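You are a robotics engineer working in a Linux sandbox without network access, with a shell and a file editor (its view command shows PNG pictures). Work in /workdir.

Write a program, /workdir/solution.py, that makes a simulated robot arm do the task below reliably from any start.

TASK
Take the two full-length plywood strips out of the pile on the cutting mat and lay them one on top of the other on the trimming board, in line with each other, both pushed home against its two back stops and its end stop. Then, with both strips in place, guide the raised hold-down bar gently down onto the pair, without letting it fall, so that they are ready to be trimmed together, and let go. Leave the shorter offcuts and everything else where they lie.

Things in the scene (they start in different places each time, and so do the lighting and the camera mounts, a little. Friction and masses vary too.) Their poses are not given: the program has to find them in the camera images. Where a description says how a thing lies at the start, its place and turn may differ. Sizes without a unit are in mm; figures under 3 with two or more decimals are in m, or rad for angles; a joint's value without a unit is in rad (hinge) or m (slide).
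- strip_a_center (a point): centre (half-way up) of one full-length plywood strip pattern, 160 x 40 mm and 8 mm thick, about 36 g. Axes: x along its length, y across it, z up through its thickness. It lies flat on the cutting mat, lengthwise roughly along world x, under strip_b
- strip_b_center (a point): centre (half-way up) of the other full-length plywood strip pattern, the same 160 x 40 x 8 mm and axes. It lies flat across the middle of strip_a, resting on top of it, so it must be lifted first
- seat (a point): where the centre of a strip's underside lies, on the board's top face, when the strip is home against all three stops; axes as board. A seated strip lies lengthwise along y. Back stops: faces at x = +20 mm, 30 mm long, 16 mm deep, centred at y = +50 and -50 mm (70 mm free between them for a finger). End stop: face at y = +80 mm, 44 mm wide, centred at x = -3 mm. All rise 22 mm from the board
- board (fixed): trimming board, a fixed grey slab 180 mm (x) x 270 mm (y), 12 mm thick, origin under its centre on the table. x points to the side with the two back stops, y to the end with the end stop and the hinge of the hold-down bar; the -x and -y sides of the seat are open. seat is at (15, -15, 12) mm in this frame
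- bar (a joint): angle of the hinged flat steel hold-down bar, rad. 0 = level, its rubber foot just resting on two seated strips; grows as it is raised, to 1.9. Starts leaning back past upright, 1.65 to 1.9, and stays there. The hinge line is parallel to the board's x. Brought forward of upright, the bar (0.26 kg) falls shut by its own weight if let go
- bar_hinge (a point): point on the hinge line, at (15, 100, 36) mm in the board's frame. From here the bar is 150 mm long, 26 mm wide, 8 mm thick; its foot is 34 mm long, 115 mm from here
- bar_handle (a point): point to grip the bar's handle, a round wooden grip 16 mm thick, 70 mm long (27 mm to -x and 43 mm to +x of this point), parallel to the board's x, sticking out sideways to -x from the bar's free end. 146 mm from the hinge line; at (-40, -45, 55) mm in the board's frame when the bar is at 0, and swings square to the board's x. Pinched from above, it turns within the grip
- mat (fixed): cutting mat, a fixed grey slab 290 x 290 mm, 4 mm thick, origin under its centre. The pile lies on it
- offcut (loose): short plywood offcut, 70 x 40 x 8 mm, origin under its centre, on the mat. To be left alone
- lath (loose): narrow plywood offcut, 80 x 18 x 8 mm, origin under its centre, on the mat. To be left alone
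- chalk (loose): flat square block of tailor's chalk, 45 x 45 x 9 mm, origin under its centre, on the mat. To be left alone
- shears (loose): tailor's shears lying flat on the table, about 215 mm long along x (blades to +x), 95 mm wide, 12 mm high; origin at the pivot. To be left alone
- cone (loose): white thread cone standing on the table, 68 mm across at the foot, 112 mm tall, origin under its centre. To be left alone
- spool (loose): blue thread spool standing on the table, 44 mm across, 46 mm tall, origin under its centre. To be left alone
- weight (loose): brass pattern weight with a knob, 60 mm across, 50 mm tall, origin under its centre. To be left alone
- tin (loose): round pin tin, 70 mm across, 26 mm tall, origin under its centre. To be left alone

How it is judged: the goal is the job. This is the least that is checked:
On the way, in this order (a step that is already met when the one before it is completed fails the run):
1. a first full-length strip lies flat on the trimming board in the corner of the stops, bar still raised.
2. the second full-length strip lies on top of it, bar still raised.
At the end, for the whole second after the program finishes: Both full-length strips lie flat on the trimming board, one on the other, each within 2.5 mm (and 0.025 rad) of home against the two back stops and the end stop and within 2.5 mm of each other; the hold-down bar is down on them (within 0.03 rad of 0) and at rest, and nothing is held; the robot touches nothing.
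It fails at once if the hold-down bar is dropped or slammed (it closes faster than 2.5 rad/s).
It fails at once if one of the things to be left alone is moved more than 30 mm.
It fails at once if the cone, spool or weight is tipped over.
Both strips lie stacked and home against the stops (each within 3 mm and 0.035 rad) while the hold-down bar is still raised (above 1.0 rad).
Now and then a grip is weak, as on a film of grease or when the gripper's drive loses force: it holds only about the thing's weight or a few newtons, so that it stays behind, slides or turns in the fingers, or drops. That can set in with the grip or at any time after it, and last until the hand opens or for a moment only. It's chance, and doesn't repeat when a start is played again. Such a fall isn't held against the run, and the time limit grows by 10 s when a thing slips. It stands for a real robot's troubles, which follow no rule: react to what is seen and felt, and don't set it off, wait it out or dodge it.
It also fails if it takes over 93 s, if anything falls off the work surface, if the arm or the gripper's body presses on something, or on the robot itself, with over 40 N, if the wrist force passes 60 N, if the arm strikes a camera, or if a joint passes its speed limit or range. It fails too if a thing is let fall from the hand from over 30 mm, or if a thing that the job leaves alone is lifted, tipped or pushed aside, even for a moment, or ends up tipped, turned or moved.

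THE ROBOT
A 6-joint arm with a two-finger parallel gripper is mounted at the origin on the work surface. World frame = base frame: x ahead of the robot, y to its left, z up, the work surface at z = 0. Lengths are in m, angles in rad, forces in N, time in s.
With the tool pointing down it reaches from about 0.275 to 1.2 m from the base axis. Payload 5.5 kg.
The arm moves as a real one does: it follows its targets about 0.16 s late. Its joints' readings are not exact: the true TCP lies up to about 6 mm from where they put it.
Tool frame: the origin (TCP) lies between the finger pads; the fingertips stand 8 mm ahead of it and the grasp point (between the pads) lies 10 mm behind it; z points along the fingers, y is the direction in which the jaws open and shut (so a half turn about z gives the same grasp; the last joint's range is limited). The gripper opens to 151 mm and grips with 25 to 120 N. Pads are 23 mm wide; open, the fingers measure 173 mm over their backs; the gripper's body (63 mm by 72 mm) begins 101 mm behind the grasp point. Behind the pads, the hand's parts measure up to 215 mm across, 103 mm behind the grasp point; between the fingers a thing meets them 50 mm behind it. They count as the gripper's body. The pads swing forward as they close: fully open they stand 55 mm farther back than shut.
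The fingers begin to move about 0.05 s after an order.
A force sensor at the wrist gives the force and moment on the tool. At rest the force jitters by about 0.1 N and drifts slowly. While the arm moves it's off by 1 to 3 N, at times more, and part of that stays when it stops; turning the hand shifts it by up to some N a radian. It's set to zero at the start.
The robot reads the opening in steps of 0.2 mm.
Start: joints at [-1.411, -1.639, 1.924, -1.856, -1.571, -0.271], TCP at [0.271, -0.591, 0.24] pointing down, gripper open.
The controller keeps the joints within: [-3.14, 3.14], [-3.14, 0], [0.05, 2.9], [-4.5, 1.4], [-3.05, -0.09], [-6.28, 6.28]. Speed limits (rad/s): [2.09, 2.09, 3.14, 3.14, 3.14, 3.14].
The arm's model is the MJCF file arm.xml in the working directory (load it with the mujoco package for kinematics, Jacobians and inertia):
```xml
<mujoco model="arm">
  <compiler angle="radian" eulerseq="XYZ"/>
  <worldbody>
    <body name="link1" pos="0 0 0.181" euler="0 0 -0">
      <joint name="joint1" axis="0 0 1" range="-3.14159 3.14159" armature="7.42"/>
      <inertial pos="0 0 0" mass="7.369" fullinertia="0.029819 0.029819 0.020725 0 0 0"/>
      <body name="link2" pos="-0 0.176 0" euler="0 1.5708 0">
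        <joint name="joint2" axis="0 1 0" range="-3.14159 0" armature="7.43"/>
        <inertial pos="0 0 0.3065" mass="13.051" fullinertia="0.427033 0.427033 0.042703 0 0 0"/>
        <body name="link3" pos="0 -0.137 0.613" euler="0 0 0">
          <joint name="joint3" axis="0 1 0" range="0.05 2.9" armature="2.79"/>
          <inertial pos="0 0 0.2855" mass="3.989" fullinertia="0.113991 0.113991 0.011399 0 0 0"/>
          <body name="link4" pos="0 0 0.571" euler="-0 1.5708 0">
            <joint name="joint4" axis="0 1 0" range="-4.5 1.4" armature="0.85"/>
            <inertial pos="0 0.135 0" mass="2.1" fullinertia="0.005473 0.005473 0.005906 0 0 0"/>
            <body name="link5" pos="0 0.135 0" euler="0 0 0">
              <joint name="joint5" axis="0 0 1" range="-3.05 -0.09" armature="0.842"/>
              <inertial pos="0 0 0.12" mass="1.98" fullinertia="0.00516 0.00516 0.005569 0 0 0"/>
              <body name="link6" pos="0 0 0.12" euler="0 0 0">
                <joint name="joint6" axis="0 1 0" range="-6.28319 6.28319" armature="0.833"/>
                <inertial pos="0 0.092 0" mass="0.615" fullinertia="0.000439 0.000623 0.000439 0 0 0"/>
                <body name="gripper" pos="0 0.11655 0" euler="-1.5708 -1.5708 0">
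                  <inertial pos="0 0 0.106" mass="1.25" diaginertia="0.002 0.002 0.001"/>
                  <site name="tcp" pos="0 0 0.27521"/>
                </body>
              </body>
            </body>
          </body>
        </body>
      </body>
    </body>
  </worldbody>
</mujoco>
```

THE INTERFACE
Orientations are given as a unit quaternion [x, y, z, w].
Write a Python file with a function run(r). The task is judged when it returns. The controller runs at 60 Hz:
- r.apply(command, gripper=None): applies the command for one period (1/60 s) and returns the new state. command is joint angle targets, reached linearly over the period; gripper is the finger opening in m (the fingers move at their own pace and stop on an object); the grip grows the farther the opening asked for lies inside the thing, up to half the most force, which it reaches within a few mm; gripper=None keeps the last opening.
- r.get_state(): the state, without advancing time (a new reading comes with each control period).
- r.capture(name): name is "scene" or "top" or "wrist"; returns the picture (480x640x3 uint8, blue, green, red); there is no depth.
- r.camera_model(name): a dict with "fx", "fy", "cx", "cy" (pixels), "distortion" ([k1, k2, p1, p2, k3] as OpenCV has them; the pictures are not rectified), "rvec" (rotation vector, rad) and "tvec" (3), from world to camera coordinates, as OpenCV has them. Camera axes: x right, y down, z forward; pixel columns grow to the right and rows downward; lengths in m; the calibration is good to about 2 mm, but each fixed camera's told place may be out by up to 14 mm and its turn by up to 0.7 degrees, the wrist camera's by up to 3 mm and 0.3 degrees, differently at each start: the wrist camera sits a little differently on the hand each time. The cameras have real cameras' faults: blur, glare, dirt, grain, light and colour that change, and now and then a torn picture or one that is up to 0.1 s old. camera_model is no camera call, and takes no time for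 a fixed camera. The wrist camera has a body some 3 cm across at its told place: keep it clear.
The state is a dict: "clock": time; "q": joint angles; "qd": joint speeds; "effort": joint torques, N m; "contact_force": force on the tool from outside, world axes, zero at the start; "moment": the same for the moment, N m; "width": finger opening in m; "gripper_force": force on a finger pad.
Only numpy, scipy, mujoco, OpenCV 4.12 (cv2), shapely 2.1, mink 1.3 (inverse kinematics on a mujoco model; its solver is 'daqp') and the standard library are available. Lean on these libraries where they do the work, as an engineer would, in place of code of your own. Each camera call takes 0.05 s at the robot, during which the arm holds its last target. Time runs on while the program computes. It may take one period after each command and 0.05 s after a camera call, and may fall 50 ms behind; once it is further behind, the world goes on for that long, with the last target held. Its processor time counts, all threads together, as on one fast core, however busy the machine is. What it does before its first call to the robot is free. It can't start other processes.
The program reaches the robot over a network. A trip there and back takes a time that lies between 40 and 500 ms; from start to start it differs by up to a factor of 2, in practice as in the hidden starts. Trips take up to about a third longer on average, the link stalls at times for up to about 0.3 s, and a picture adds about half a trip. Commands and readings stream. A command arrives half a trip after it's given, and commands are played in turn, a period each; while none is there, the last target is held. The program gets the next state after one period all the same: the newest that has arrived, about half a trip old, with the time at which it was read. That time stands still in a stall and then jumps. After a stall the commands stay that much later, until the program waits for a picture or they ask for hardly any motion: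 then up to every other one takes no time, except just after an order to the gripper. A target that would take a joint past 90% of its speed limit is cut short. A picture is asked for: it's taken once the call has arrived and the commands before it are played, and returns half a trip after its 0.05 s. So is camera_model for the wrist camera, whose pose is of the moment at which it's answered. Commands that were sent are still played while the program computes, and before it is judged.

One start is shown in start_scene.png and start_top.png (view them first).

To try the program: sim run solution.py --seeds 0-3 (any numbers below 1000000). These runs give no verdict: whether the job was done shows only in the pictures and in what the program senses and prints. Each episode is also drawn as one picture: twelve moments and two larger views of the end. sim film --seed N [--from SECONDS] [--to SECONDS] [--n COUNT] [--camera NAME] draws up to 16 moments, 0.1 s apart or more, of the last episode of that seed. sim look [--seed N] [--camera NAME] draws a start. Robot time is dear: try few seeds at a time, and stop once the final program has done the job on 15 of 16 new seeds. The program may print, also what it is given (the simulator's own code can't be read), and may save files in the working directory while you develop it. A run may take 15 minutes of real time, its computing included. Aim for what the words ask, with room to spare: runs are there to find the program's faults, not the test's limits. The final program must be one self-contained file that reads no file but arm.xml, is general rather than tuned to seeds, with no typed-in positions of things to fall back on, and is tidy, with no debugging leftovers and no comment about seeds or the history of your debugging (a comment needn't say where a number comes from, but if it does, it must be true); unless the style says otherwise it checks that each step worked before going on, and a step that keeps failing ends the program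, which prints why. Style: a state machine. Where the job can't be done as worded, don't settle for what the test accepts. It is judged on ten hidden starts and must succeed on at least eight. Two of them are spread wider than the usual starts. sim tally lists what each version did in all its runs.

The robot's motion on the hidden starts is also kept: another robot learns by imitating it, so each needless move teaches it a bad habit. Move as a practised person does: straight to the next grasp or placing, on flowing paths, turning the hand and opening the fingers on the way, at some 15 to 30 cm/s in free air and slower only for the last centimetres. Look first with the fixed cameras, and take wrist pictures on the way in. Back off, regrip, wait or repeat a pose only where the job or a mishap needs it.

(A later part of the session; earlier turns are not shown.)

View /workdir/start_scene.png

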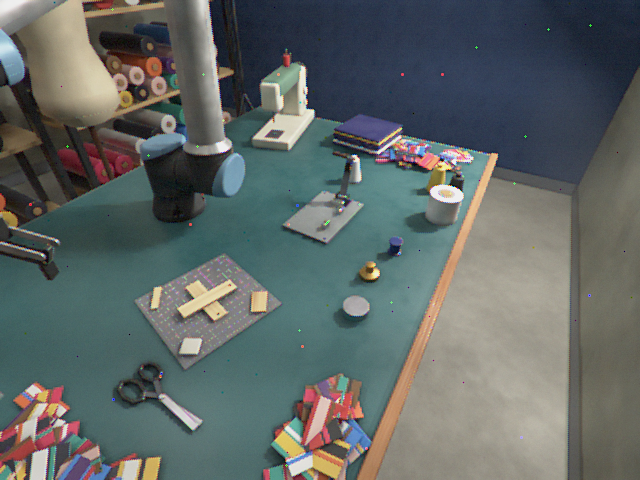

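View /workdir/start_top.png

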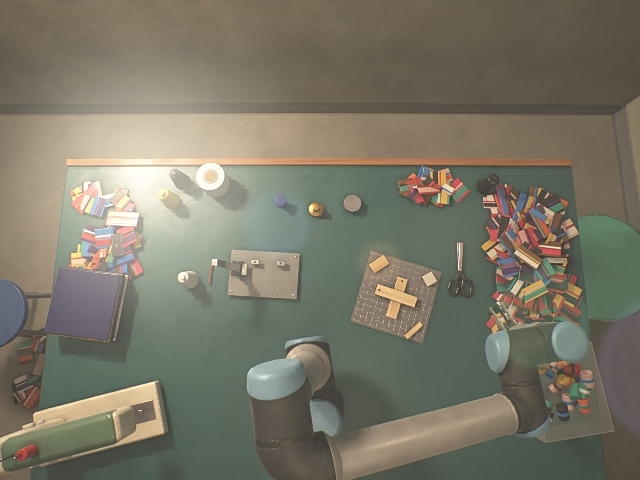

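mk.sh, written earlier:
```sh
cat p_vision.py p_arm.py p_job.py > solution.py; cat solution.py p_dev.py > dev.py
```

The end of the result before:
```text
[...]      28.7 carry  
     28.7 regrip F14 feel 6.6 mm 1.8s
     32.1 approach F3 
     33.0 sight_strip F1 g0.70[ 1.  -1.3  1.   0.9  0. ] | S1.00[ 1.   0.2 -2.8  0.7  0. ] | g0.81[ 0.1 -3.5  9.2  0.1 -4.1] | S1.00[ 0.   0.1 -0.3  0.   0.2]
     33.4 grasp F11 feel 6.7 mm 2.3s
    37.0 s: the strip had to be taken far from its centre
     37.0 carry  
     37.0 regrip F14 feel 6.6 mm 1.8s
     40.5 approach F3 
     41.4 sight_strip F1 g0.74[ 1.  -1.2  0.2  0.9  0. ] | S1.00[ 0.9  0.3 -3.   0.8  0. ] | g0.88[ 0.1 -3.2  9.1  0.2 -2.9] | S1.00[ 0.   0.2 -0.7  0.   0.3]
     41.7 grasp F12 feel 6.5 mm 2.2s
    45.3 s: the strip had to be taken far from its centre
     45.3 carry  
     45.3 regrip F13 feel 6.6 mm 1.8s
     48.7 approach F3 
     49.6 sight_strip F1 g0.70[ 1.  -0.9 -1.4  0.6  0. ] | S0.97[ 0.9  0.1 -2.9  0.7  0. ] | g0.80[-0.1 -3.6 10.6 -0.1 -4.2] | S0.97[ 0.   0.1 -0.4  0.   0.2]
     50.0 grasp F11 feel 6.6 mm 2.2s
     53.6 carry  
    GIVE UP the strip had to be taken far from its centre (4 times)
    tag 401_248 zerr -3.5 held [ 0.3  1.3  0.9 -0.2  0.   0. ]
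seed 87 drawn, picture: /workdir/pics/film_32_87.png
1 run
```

```bash
cd /workdir && . ./mk.sh && mkf a "(lambda j,s,p: s=='lower_bar' and p[2]<.050,14)" && cat >> dev_a.py <<'E'
_f2=Arm.slide; _n=[0]
def f2(s,d,dist):
    if abs(d[1])>.8:
        _n[0]+=1
        if _n[0] in (1,3): return None
    return _f2(s,d,dist)
Arm.slide=f2
E
sim run dev_a.py --seeds 57 > a.log 2>&1; cat a.log
```

```text
seed 57: ran (33.67 s, 0.15 s of it while the program computed)
  peaks (forces smoothed over 0.04 s; joint_speed as a share of its limit): {'wrist_N': 21.83, 'joint_speed': 0.45}
  printed:
      0.0 survey  
      0.0 approach F4 
      2.8 sight_pile  S0.93[ 0.6  0.1  0.4 -0.2  0. ] | g0.49[ 0.7 -0.8  3.7 -0.   0. ] | S0.75[ 0.5 -0.3 -1.  -0.1  0. ] | g0.60[ 0.6 -1.9  2.5 -0.5  0. ]
      2.9 grasp F19 feel 7.9 mm 1.9s
      6.2 carry F19 
      8.2 aim  B1.00[-0.9 -0.3  0.8 -0.1  0. ] | S0.59[ 1.1  1.4 -0.2 -0.2  0. ] | g0.65[ 0.7  0.7  1.4 -0.1  0. ]
      8.4 set_down F10 feel 2.3 mm 0.7s
      9.8 push_home F11 feel 4.6 mm 0.5s
     10.5 check_seat  B1.00[-0.3  0.5  0.3 -0.1  0. ] | S0.78[-0.1 -4.8  0.   0.1  0. ] | g0.74[-0.  -5.3  0.  -0.2  0. ]
     10.6 check_seat  B0.95[-0.2  0.6  0.5 -0.1  0. ] | S0.83[-0.2 -4.9  0.   0.1  0. ] | g0.72[-0.1 -5.4  0.  -0.1  0. ]
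    11.3 s: the strip stopped short of the stops
     10.7 check_seat F22 B0.96[-0.2  0.5  0.4 -0.1  0. ] | S0.82[-0.2 -4.8  0.   0.   0. ] | g0.73[-0.  -5.2  0.  -0.2  0. ] | S0.82[-0.2 -4.8  0.   0.   0. ] | g0.73[-0.  -5.2  0.  -0.2  0. ]
     11.3 set_down F10 feel 0.7 mm 0.4s
     11.9 push_home F18 feel 4.7 mm 0.5s | feel 5.0 mm 0.6s
     13.2 check_seat  B0.93[-0.4  0.2  0.3 -0.   0. ] | S0.79[ 0.3 -0.1  0.  -0.   0. ] | g0.87[ 0.4 -0.6  0.  -0.5  0. ]
     13.3 approach F5 
     15.5 sight_strip  S1.00[ 0.7  0.5 -1.7  0.2  0. ] | g1.00[-0.1 -0.1  0.7  0.1  0. ]
     15.6 grasp F19 
     16.8 carry F25 
     19.1 aim  B1.00[ 0.4 -0.2  0.5  0.   0. ] | S0.67[ 1.1  0.6 -0.6 -0.3  0. ] | g0.65[ 0.6  0.   0.9 -0.4  0. ]
     19.2 set_down F11 feel 2.1 mm 0.7s
     20.6 push_home F16 feel 5.0 mm 0.5s
     21.3 check_seat  B0.95[-0.4  0.3  0.2 -0.   0. ] | S0.86[-0.2 -5.4  0.  -0.1  0. ] | g0.00[ 0.1 -0.   0.   0.1  0. ]
     21.4 check_seat  B0.92[-0.2  0.3  0.4 -0.   0. ] | S0.95[-0.2 -5.4  0.  -0.1  0. ] | g0.00[ 0.2 -0.   0.   0.   0. ]
    22.2 s: the strip stopped short of the stops
     21.6 check_seat F24 B0.92[-0.3  0.3  0.3 -0.   0. ] | S0.93[-0.2 -5.3  0.  -0.1  0. ] | g0.00[ 0.2 -0.   0.   0.1  0. ] | S0.93[-0.2 -5.3  0.  -0.1  0. ] | g0.00[ 0.2 -0.   0.   0.1  0. ]
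     22.2 set_down F13 feel 0.5 mm 0.3s
     22.7 push_home F19 feel 5.1 mm 0.6s | feel 5.2 mm 0.6s
     24.0 check_seat  B0.96[-0.4  0.1  0.3 -0.   0. ] | S0.78[ 0.2  0.2  0.  -0.   0. ] | g0.84[ 0.3 -0.3  0.   0.2  0. ]
     24.1 reach_handle F6 
     26.2 sight_handle  B0.89[3.3 2.1 3.1 0.  0. ] | bar 1.692 0.71
     26.5 grasp_handle F8 
       INJECT 0 31.3 [-40.  -44.5  49.9]
     27.8 lower_bar F20 feel 6.5 mm 1.6s
     32.2 check_bar  B1.00[ 0.4  2.4 -1.  -0.   0. ] | bar -0.060 0.75 | bar 1.652 0.03
    32.3 s: both strips are home and the bar is down on them
     32.3 done  
    tag 430_107 zerr -3.5 held [-0.7  1.   0.9 -0.2  0.   0. ]
seed 57 drawn, picture: /workdir/pics/film_37_57.png
1 run
```

```bash
cd /workdir && python - <<'E'
import ast,re,collections
src=open('solution.py').read(); t=ast.parse(src)
words=collections.Counter(re.findall(r'[A-Za-z_]\w*',src))
names=set()
for n in ast.walk(t):
    if isinstance(n,(ast.FunctionDef,ast.ClassDef)): names.add(n.name)
    if isinstance(n,ast.Name) and isinstance(n.ctx,ast.Store): names.add(n.id)
    if isinstance(n,ast.Attribute) and isinstance(n.ctx,ast.Store): names.add(n.attr)
    if isinstance(n,ast.alias): names.add((n.asname or n.name).split('.')[0])
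    if isinstance(n,ast.arg): names.add(n.arg)
print([n for n in names if words[n]<2])
print(max(len(l) for l in src.splitlines()), len(src.splitlines()))
E
cat t3.py | head -30; python t3.py | tail -60
```

```text
[]
117 1105
from solution import *
import pickle,glob,time
P=[pickle.load(open(f,'rb')) for f in sorted(glob.glob('data/p0*'))]
class R:
    def __init__(s,im,D): s.im=im; s.D=D
    def get_state(s): return s.D['s']
    def capture(s,n): return s.im if n=='top' else s.D[n]
    def camera_model(s,n): return s.D[n+'_m']
for s in range(3,55):
    j=Job(R(cv2.imread(f'looks/top_{s}.png'),P[0])); t=time.process_time(); n=j.survey(); t=time.process_time()-t
    t2=time.process_time(); p=route(j.arm.pose,make_pose(j.loose[0].pose[:3]+.075*UP,j.loose[0].pose[3]),j.board,0,.035); 
    q=route(j.loose[0].pose,make_pose(j.on_board(SEAT+[-.004,-.02,.075]),j.placing_yaw),j.board,.08,.028)
    print(s,n.__name__,np.degrees([j.board[3]]+[x.pose[3] for x in j.loose]).round(),'%.2f %.3f'%(t,time.process_time()-t2),p[:,2].max().round(3),q[:,2].max().round(3),arc_length(q)[-1].round(2),bar_clearance(q,j.board,.08).min().round(3))
for D in P:
    for k in (0,2):
        j=Job(R(D['top'],D)); j.repeats=k; n=j.survey(); print(n.__name__,j.board,[x.pose.round(3) for x in j.loose])
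3 approach [  -1. -105. -190.] 0.22 0.025 0.24 0.137 0.74 0.03
4 approach [  -9.  -84. -192.] 0.22 0.002 0.24 0.137 0.45 0.051
5 approach [  -4.  -95. -184.] 0.20 0.021 0.24 0.137 0.74 0.039
6 approach [  -4. -114. -205.] 0.22 0.002 0.24 0.136 0.44 0.051
7 approach [  -7.  -90. -205.] 0.21 0.018 0.24 0.137 0.6 0.034
8 approach [   2. -110. -202.] 0.21 0.002 0.24 0.137 0.46 0.051
9 approach [   5.  -73. -174.] 0.23 0.016 0.24 0.137 0.6 0.03
10 approach [  -9.  -73. -149.] 0.20 0.002 0.24 0.134 0.43 0.051
11 approach [  -9. -117. -207.] 0.19 0.002 0.24 0.137 0.53 0.051
12 approach [  -7.  -82. -183.] 0.20 0.015 0.24 0.137 0.79 0.033
13 approach [  -5. -111. -216.] 0.20 0.013 0.24 0.137 0.67 0.029
14 approach [   4.  -94. -170.] 0.19 0.016 0.24 0.137 0.62 0.039
15 approach [ -10.  -85. -170.] 0.18 0.002 0.24 0.137 0.59 0.051
16 approach [  -3.  -67. -174.] 0.19 0.015 0.24 0.137 0.75 0.032
17 approach [  -4.  -86. -193.] 0.17 0.002 0.24 0.137 0.45 0.051
18 approach [ -10.  -97. -182.] 0.20 0.014 0.24 0.137 0.66 0.038
19 approach [  -9.  -92. -182.] 0.20 0.016 0.24 0.137 0.75 0.034
20 approach [  -1.  -64. -171.] 0.20 0.023 0.24 0.24 0.7 0.039
21 approach [  -7. -110. -173.] 0.20 0.002 0.24 0.137 0.63 0.051
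22 approach [   2.  -75. -163.] 0.21 0.014 0.24 0.137 0.62 0.03
23 approach [  -9. -104. -210.] 0.18 0.002 0.24 0.132 0.39 0.051
24 approach [  -3. -102. -161.] 0.19 0.017 0.24 0.137 0.75 0.032
25 approach [  -2.  -79. -177.] 0.20 0.002 0.24 0.135 0.43 0.051
26 approach [   1.  -81. -157.] 0.22 0.002 0.24 0.135 0.43 0.051
27 approach [  -5. -105. -191.] 0.22 0.017 0.24 0.137 0.57 0.031
28 approach [ -10.  -65. -133.] 0.19 0.002 0.24 0.137 0.49 0.051
29 approach [  -4.  -44. -129.] 0.19 0.002 0.24 0.137 0.51 0.051
30 approach [   2. -109. -189.] 0.19 0.002 0.24 0.137 0.45 0.051
31 approach [  -3.  -91. -167.] 0.19 0.020 0.24 0.24 0.7 0.039
32 approach [  -3.  -80. -163.] 0.19 0.015 0.24 0.137 0.64 0.028
33 approach [  -7.  -99. -212.] 0.19 0.015 0.24 0.137 0.69 0.031
34 approach [   0.  -87. -182.] 0.19 0.002 0.24 0.132 0.4 0.051
35 approach [   7.  -93. -150.] 0.18 0.015 0.24 0.137 0.73 0.034
36 approach [  -4.  -94. -168.] 0.20 0.002 0.24 0.137 0.47 0.051
37 approach [   3. -113. -205.] 0.21 0.019 0.24 0.137 0.77 0.032
38 approach [   0.  -92. -171.] 0.21 0.002 0.24 0.137 0.48 0.051
39 approach [  -4.  -84. -186.] 0.18 0.013 0.24 0.137 0.67 0.038
40 approach [  -8. -130. -205.] 0.18 0.010 0.24 0.137 0.61 0.029
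41 approach [   4.  -93. -203.] 0.18 0.002 0.24 0.137 0.48 0.051
42 approach [   1.  -67. -154.] 0.18 0.002 0.24 0.136 0.44 0.051
43 approach [   4. -102. -194.] 0.19 0.002 0.24 0.137 0.59 0.051
44 approach [   9.  -84. -169.] 0.19 0.002 0.24 0.137 0.48 0.051
45 approach [   4.  -87. -180.] 0.18 0.002 0.24 0.137 0.51 0.051
46 approach [   1. -122. -187.] 0.20 0.002 0.24 0.137 0.51 0.051
47 approach [  -6.  -85. -167.] 0.20 0.002 0.24 0.137 0.53 0.051
48 approach [   1.  -53. -150.] 0.20 0.002 0.24 0.137 0.46 0.051
49 approach [   2. -108. -185.] 0.20 0.002 0.24 0.134 0.42 0.051
50 approach [   7.  -84. -183.] 0.20 0.003 0.24 0.135 0.43 0.051
51 approach [  -7. -107. -199.] 0.20 0.013 0.24 0.137 0.55 0.03
52 approach [  -9.  -96. -199.] 0.18 0.012 0.24 0.137 0.59 0.031
53 approach [   7.  -60. -160.] 0.17 0.016 0.24 0.137 0.66 0.032
54 approach [   1.  -84. -197.] 0.17 0.015 0.24 0.137 0.66 0.031
approach [ 0.57381125 -0.17452045  0.          0.13516137  0.          0.        ] [array([ 0.424,  0.297,  0.02 , -1.879,  0.   ,  0.   ]), array([ 0.415,  0.302,  0.012, -3.332,  0.   ,  0.   ])]
approach [ 0.59426594 -0.20416239  0.          0.1383764   0.          0.        ] [array([ 0.438,  0.275,  0.02 , -1.831,  0.   ,  0.   ]), array([ 0.437,  0.27 ,  0.012, -3.337,  0.   ,  0.   ])]
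approach [ 0.53119401  0.25326282  0.         -0.12518335  0.          0.        ] [array([ 0.609, -0.212,  0.02 , -1.046,  0.   ,  0.   ]), array([ 0.607, -0.21 ,  0.012, -2.932,  0.   ,  0.   ])]
approach [ 0.50770524  0.26040166  0.         -0.11725293  0.          0.        ] [array([ 0.587, -0.204,  0.02 , -1.049,  0.   ,  0.   ]), array([ 0.59 , -0.206,  0.012, -2.931,  0.   ,  0.   ])]
approach [ 0.50039486 -0.2315123   0.          0.02947556  0.          0.        ] [array([ 0.436,  0.262,  0.02 , -1.787,  0.   ,  0.   ]), array([ 0.43 ,  0.258,  0.012, -3.272,  0.   ,  0.   ])]
approach [ 0.50333393 -0.22188118  0.          0.02680859  0.          0.        ] [array([ 0.437,  0.267,  0.02 , -1.779,  0.   ,  0.   ]), array([ 0.436,  0.253,  0.012, -3.263,  0.   ,  0.   ])]
approach [ 0.50947298  0.25739119  0.         -0.15492523  0.          0.        ] [array([ 0.416, -0.215,  0.02 , -1.728,  0.   ,  0.   ]), array([ 0.426, -0.217,  0.012, -3.302,  0.   ,  0.   ])]
approach [ 0.48545596  0.27621709  0.         -0.15206405  0.          0.        ] [array([ 0.39 , -0.204,  0.02 , -1.717,  0.   ,  0.   ]), array([ 0.408, -0.21 ,  0.012, -3.303,  0.   ,  0.   ])]
```

```bash
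cd /workdir && md5sum solution.py && for s in 100 101 102 103; do sim run solution.py --seeds $s > f$s.log 2>&1 & done; wait; cat f10[0-3].log
```

```text
53c9a38fc19ac5bec29f3d06bafcbc2a  solution.py
seed 100: ran (29.97 s, 0.15 s of it while the program computed)
  peaks (forces smoothed over 0.04 s; joint_speed as a share of its limit): {'wrist_N': 20.08, 'joint_speed': 0.45}
  printed:
    28.6 s: both strips are home and the bar is down on them
seed 100 drawn, picture: /workdir/pics/film_40_100.png
1 run
seed 101: ran (34.64 s, 0.11 s of it while the program computed)
  peaks (forces smoothed over 0.04 s; joint_speed as a share of its limit): {'wrist_N': 37.04, 'joint_speed': 0.51}
  printed:
    33.3 s: both strips are home and the bar is down on them
seed 101 drawn, picture: /workdir/pics/film_38_101.png
1 run
seed 102: ran (30.16 s, 0.13 s of it while the program computed)
  peaks (forces smoothed over 0.04 s; joint_speed as a share of its limit): {'wrist_N': 27.71, 'joint_speed': 0.44}
  printed:
    28.8 s: both strips are home and the bar is down on them
seed 102 drawn, picture: /workdir/pics/film_41_102.png
1 run
seed 103: ran (32.32 s, 0.12 s of it while the program computed)
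  peaks (forces smoothed over 0.04 s; joint_speed as a share of its limit): {'wrist_N': 34.87, 'joint_speed': 0.51}
  printed:
    31.0 s: both strips are home and the bar is down on them
seed 103 drawn, picture: /workdir/pics/film_39_103.png
1 run
```

View /workdir/pics/film_38_101.png

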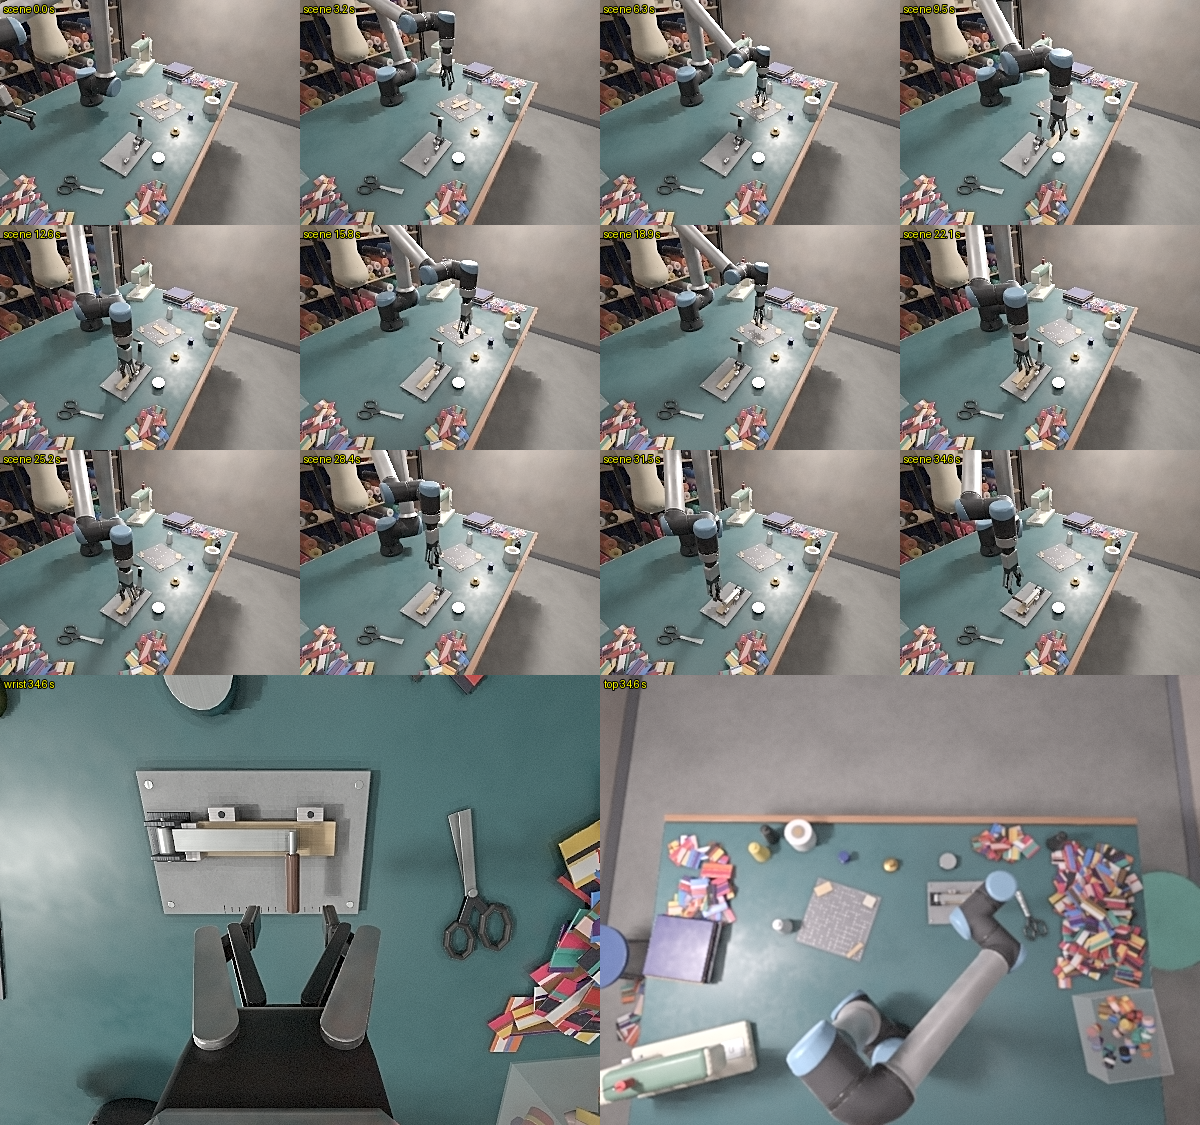

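```bash
cd /workdir && for s in 104 105 106 107; do sim run solution.py --seeds $s > f$s.log 2>&1 & done; wait; cat f10[4-7].log | grep -v '^1 run'
```

```text
seed 104: ran (28.88 s, 0.13 s of it while the program computed)
  peaks (forces smoothed over 0.04 s; joint_speed as a share of its limit): {'wrist_N': 28.35, 'joint_speed': 0.45}
  printed:
    27.6 s: both strips are home and the bar is down on them
seed 104 drawn, picture: /workdir/pics/film_44_104.png
seed 105: ran (28.92 s, 0.15 s of it while the program computed)
  peaks (forces smoothed over 0.04 s; joint_speed as a share of its limit): {'wrist_N': 34.45, 'joint_speed': 0.45}
  printed:
    27.6 s: both strips are home and the bar is down on them
seed 105 drawn, picture: /workdir/pics/film_43_105.png
seed 106: ran (33.55 s, 0.12 s of it while the program computed)
  peaks (forces smoothed over 0.04 s; joint_speed as a share of its limit): {'wrist_N': 31.33, 'joint_speed': 0.47}
  printed:
    32.2 s: both strips are home and the bar is down on them
seed 106 drawn, picture: /workdir/pics/film_45_106.png
seed 107: ran (32.27 s, 0.14 s of it while the program computed)
  peaks (forces smoothed over 0.04 s; joint_speed as a share of its limit): {'wrist_N': 26.61, 'joint_speed': 0.45}
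  printed:
    20.8 s: the strip stopped short of the stops
    30.9 s: both strips are home and the bar is down on them
seed 107 drawn, picture: /workdir/pics/film_42_107.png
```

```bash
cd /workdir && for s in 108 109 110 111; do sim run solution.py --seeds $s > f$s.log 2>&1 & done; wait; cat f108.log f109.log f11[01].log | grep -v '^1 run'
```

```bash
cd /workdir && sim film --seed 107 --from 18 --to 23 --n 12 --camera wrist
```

```text
seed 108: ran (30.11 s, 0.14 s of it while the program computed)
  peaks (forces smoothed over 0.04 s; joint_speed as a share of its limit): {'wrist_N': 23.64, 'joint_speed': 0.45}
  printed:
    28.8 s: both strips are home and the bar is down on them
seed 108 drawn, picture: /workdir/pics/film_48_108.png
seed 109: ran (34.98 s, 0.12 s of it while the program computed)
  peaks (forces smoothed over 0.04 s; joint_speed as a share of its limit): {'wrist_N': 34.42, 'joint_speed': 0.47}
  printed:
    33.7 s: both strips are home and the bar is down on them
seed 109 drawn, picture: /workdir/pics/film_49_109.png
seed 110: ran (31.77 s, 0.14 s of it while the program computed)
  peaks (forces smoothed over 0.04 s; joint_speed as a share of its limit): {'wrist_N': 29.26, 'joint_speed': 0.5}
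  printed:
    30.5 s: both strips are home and the bar is down on them
seed 110 drawn, picture: /workdir/pics/film_47_110.png
seed 111: ran (30.46 s, 0.15 s of it while the program computed)
  peaks (forces smoothed over 0.04 s; joint_speed as a share of its limit): {'wrist_N': 33.49, 'joint_speed': 0.45}
  printed:
    29.1 s: both strips are home and the bar is down on them
seed 111 drawn, picture: /workdir/pics/film_46_111.png
```

```text
picture: /workdir/pics/part_1_107.png
```

View /workdir/pics/part_1_107.png

```bash
cd /workdir && for s in 112 113 114 115; do sim run solution.py --seeds $s > f$s.log 2>&1 & done; wait; cat f11[2-5].log | grep -v '^1 run'
```

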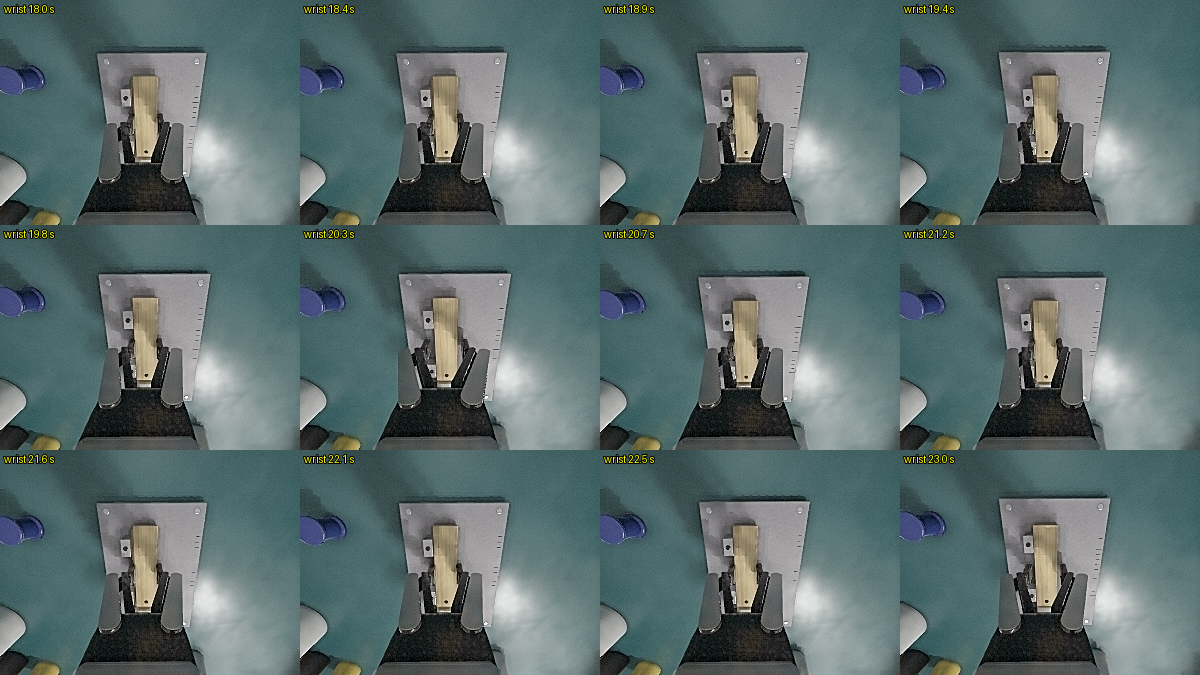

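```text
seed 112: ran (28.77 s, 0.13 s of it while the program computed)
  peaks (forces smoothed over 0.04 s; joint_speed as a share of its limit): {'wrist_N': 30.24, 'joint_speed': 0.45}
  printed:
    27.5 s: both strips are home and the bar is down on them
seed 112 drawn, picture: /workdir/pics/film_53_112.png
seed 113: ran (29.85 s, 0.14 s of it while the program computed)
  peaks (forces smoothed over 0.04 s; joint_speed as a share of its limit): {'wrist_N': 29.28, 'joint_speed': 0.46}
  printed:
    28.5 s: both strips are home and the bar is down on them
seed 113 drawn, picture: /workdir/pics/film_51_113.png
seed 114: ran (32.03 s, 0.12 s of it while the program computed)
  peaks (forces smoothed over 0.04 s; joint_speed as a share of its limit): {'wrist_N': 35.85, 'joint_speed': 0.55}
  printed:
    30.7 s: both strips are home and the bar is down on them
seed 114 drawn, picture: /workdir/pics/film_50_114.png
seed 115: ran (32.97 s, 0.17 s of it while the program computed)
  peaks (forces smoothed over 0.04 s; joint_speed as a share of its limit): {'wrist_N': 29.84, 'joint_speed': 0.5}
  printed:
    31.6 s: both strips are home and the bar is down on them
seed 115 drawn, picture: /workdir/pics/film_52_115.png
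```

```bash
cd /workdir && python - <<'E'
import cv2,glob,numpy as np
T=[];U=[]
for s in range(100,116):
    im=cv2.imread(glob.glob(f'pics/film_*_{s}.png')[0])
    c=cv2.resize(im[770:910,125:365],None,fx=2.5,fy=2.5,interpolation=cv2.INTER_CUBIC)
    cv2.putText(c,str(s),(5,25),0,0.8,(0,255,255),2); T.append(c)
    c=cv2.resize(im[790:1010,680:1120],None,fx=1,fy=1); cv2.putText(c,str(s),(5,20),0,0.6,(0,255,255),2); U.append(c)
for k in (0,1):
    cv2.imwrite(f'z{k+1}.png',np.vstack([np.hstack(T[8*k+2*i:8*k+2*i+2]) for i in range(4)]))
cv2.imwrite('z.png',np.vstack([np.hstack(U[4*i:4*i+4]) for i in range(4)]))
E
```

View /workdir/z1.png

View /workdir/z2.png

View /workdir/z.png

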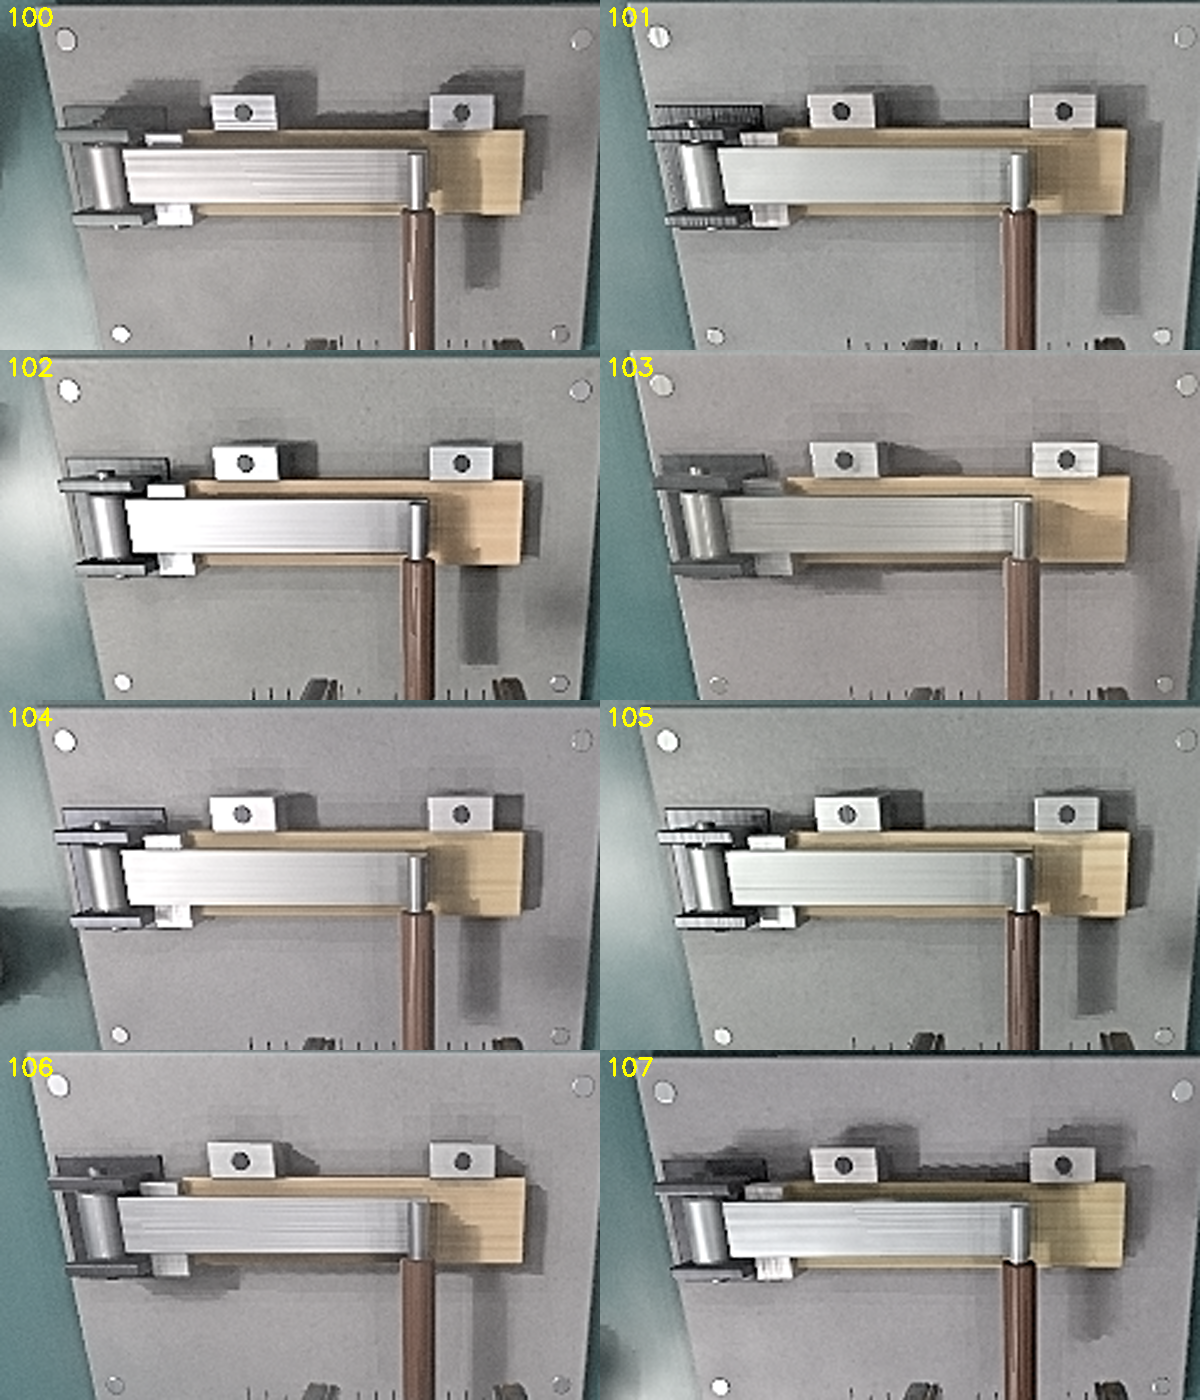

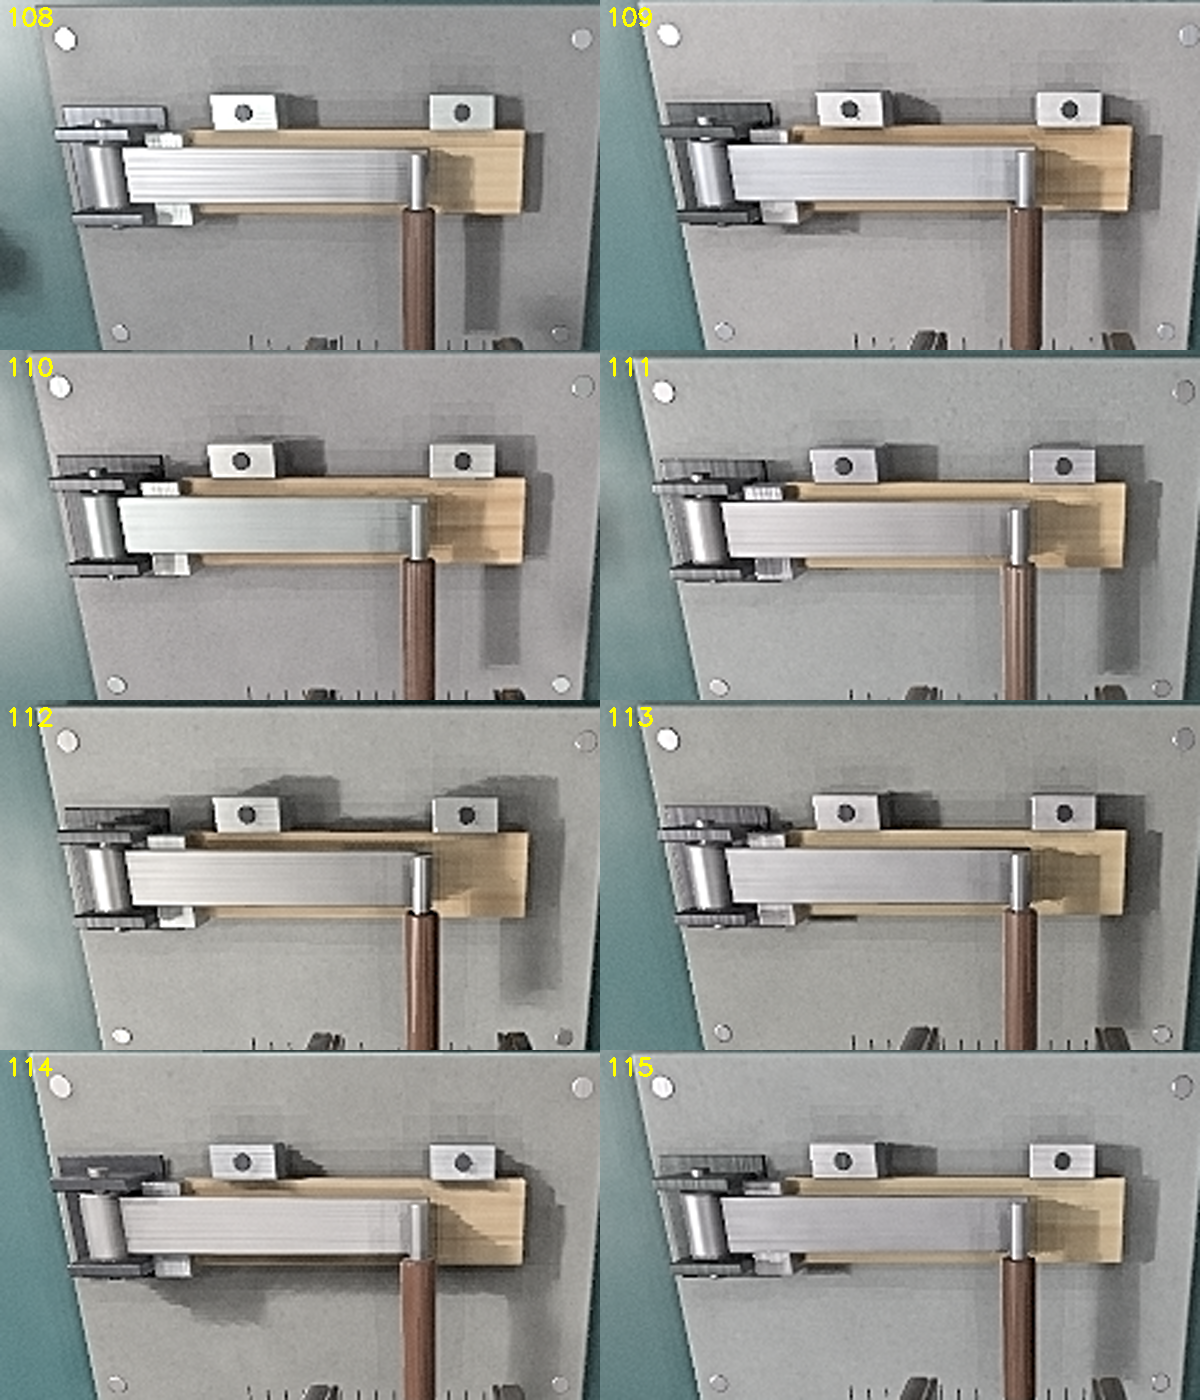

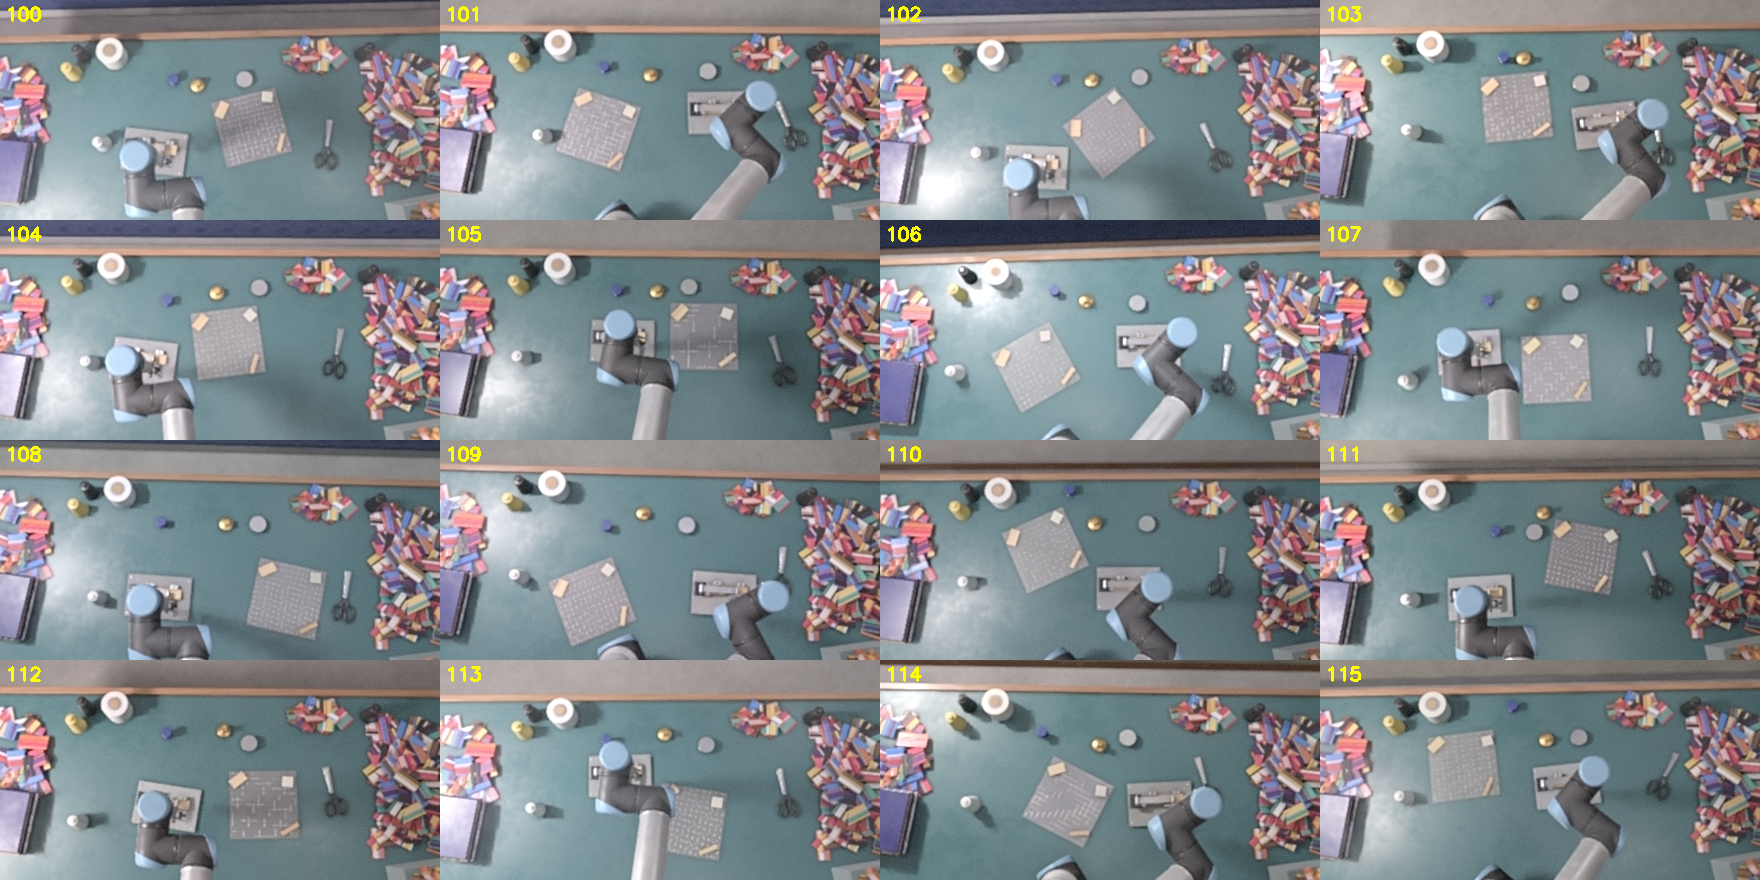

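```bash
cd /workdir && md5sum solution.py && sim tally | cut -c1-220
```

```text
53c9a38fc19ac5bec29f3d06bafcbc2a  solution.py
versions 1-14: 23 runs
version 15, dev_c.py: 1 runs, on seeds 22; peak wrist force 53 N, highest fall 53 mm, largest shift of a thing to be left alone 0 mm
version 16, dev_a.py: 1 runs, on seeds 19; peak wrist force 32 N, highest fall 90 mm, largest shift of a thing to be left alone 0 mm
version 17, dev.py: 4 runs, on seeds 23,45,63,71; peak wrist force 30 N, highest fall 0 mm, largest shift of a thing to be left alone 0 mm
version 18, dev_d.py: 1 runs, on seeds 58; peak wrist force 2 N, highest fall 0 mm, largest shift of a thing to be left alone 0 mm
version 19, dev_a.py: 1 runs, on seeds 57; peak wrist force 20 N, highest fall 0 mm, largest shift of a thing to be left alone 0 mm
version 20, dev_c.py: 1 runs, on seeds 67; peak wrist force 19 N, highest fall 5 mm, largest shift of a thing to be left alone 0 mm
version 21, dev_b.py: 1 runs, on seeds 87; peak wrist force 16 N, highest fall 0 mm, largest shift of a thing to be left alone 0 mm
version 22, dev_a.py: 1 runs, on seeds 57; peak wrist force 62 N, highest fall 0 mm, largest shift of a thing to be left alone 0 mm
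version 23, dev_d.py: 1 runs, on seeds 58; peak wrist force 36 N, highest fall 21 mm, largest shift of a thing to be left alone 0 mm
version 24, dev_c.py: 1 runs, on seeds 67; peak wrist force 34 N, highest fall 3 mm, largest shift of a thing to be left alone 0 mm
version 25, dev_a.py: 1 runs, on seeds 57; peak wrist force 22 N, highest fall 0 mm, largest shift of a thing to be left alone 0 mm
version 26, solution.py as it stands: 16 runs, on seeds 100-115; peak wrist force 37 N, highest fall 0 mm, largest shift of a thing to be left alone 0 mm
```

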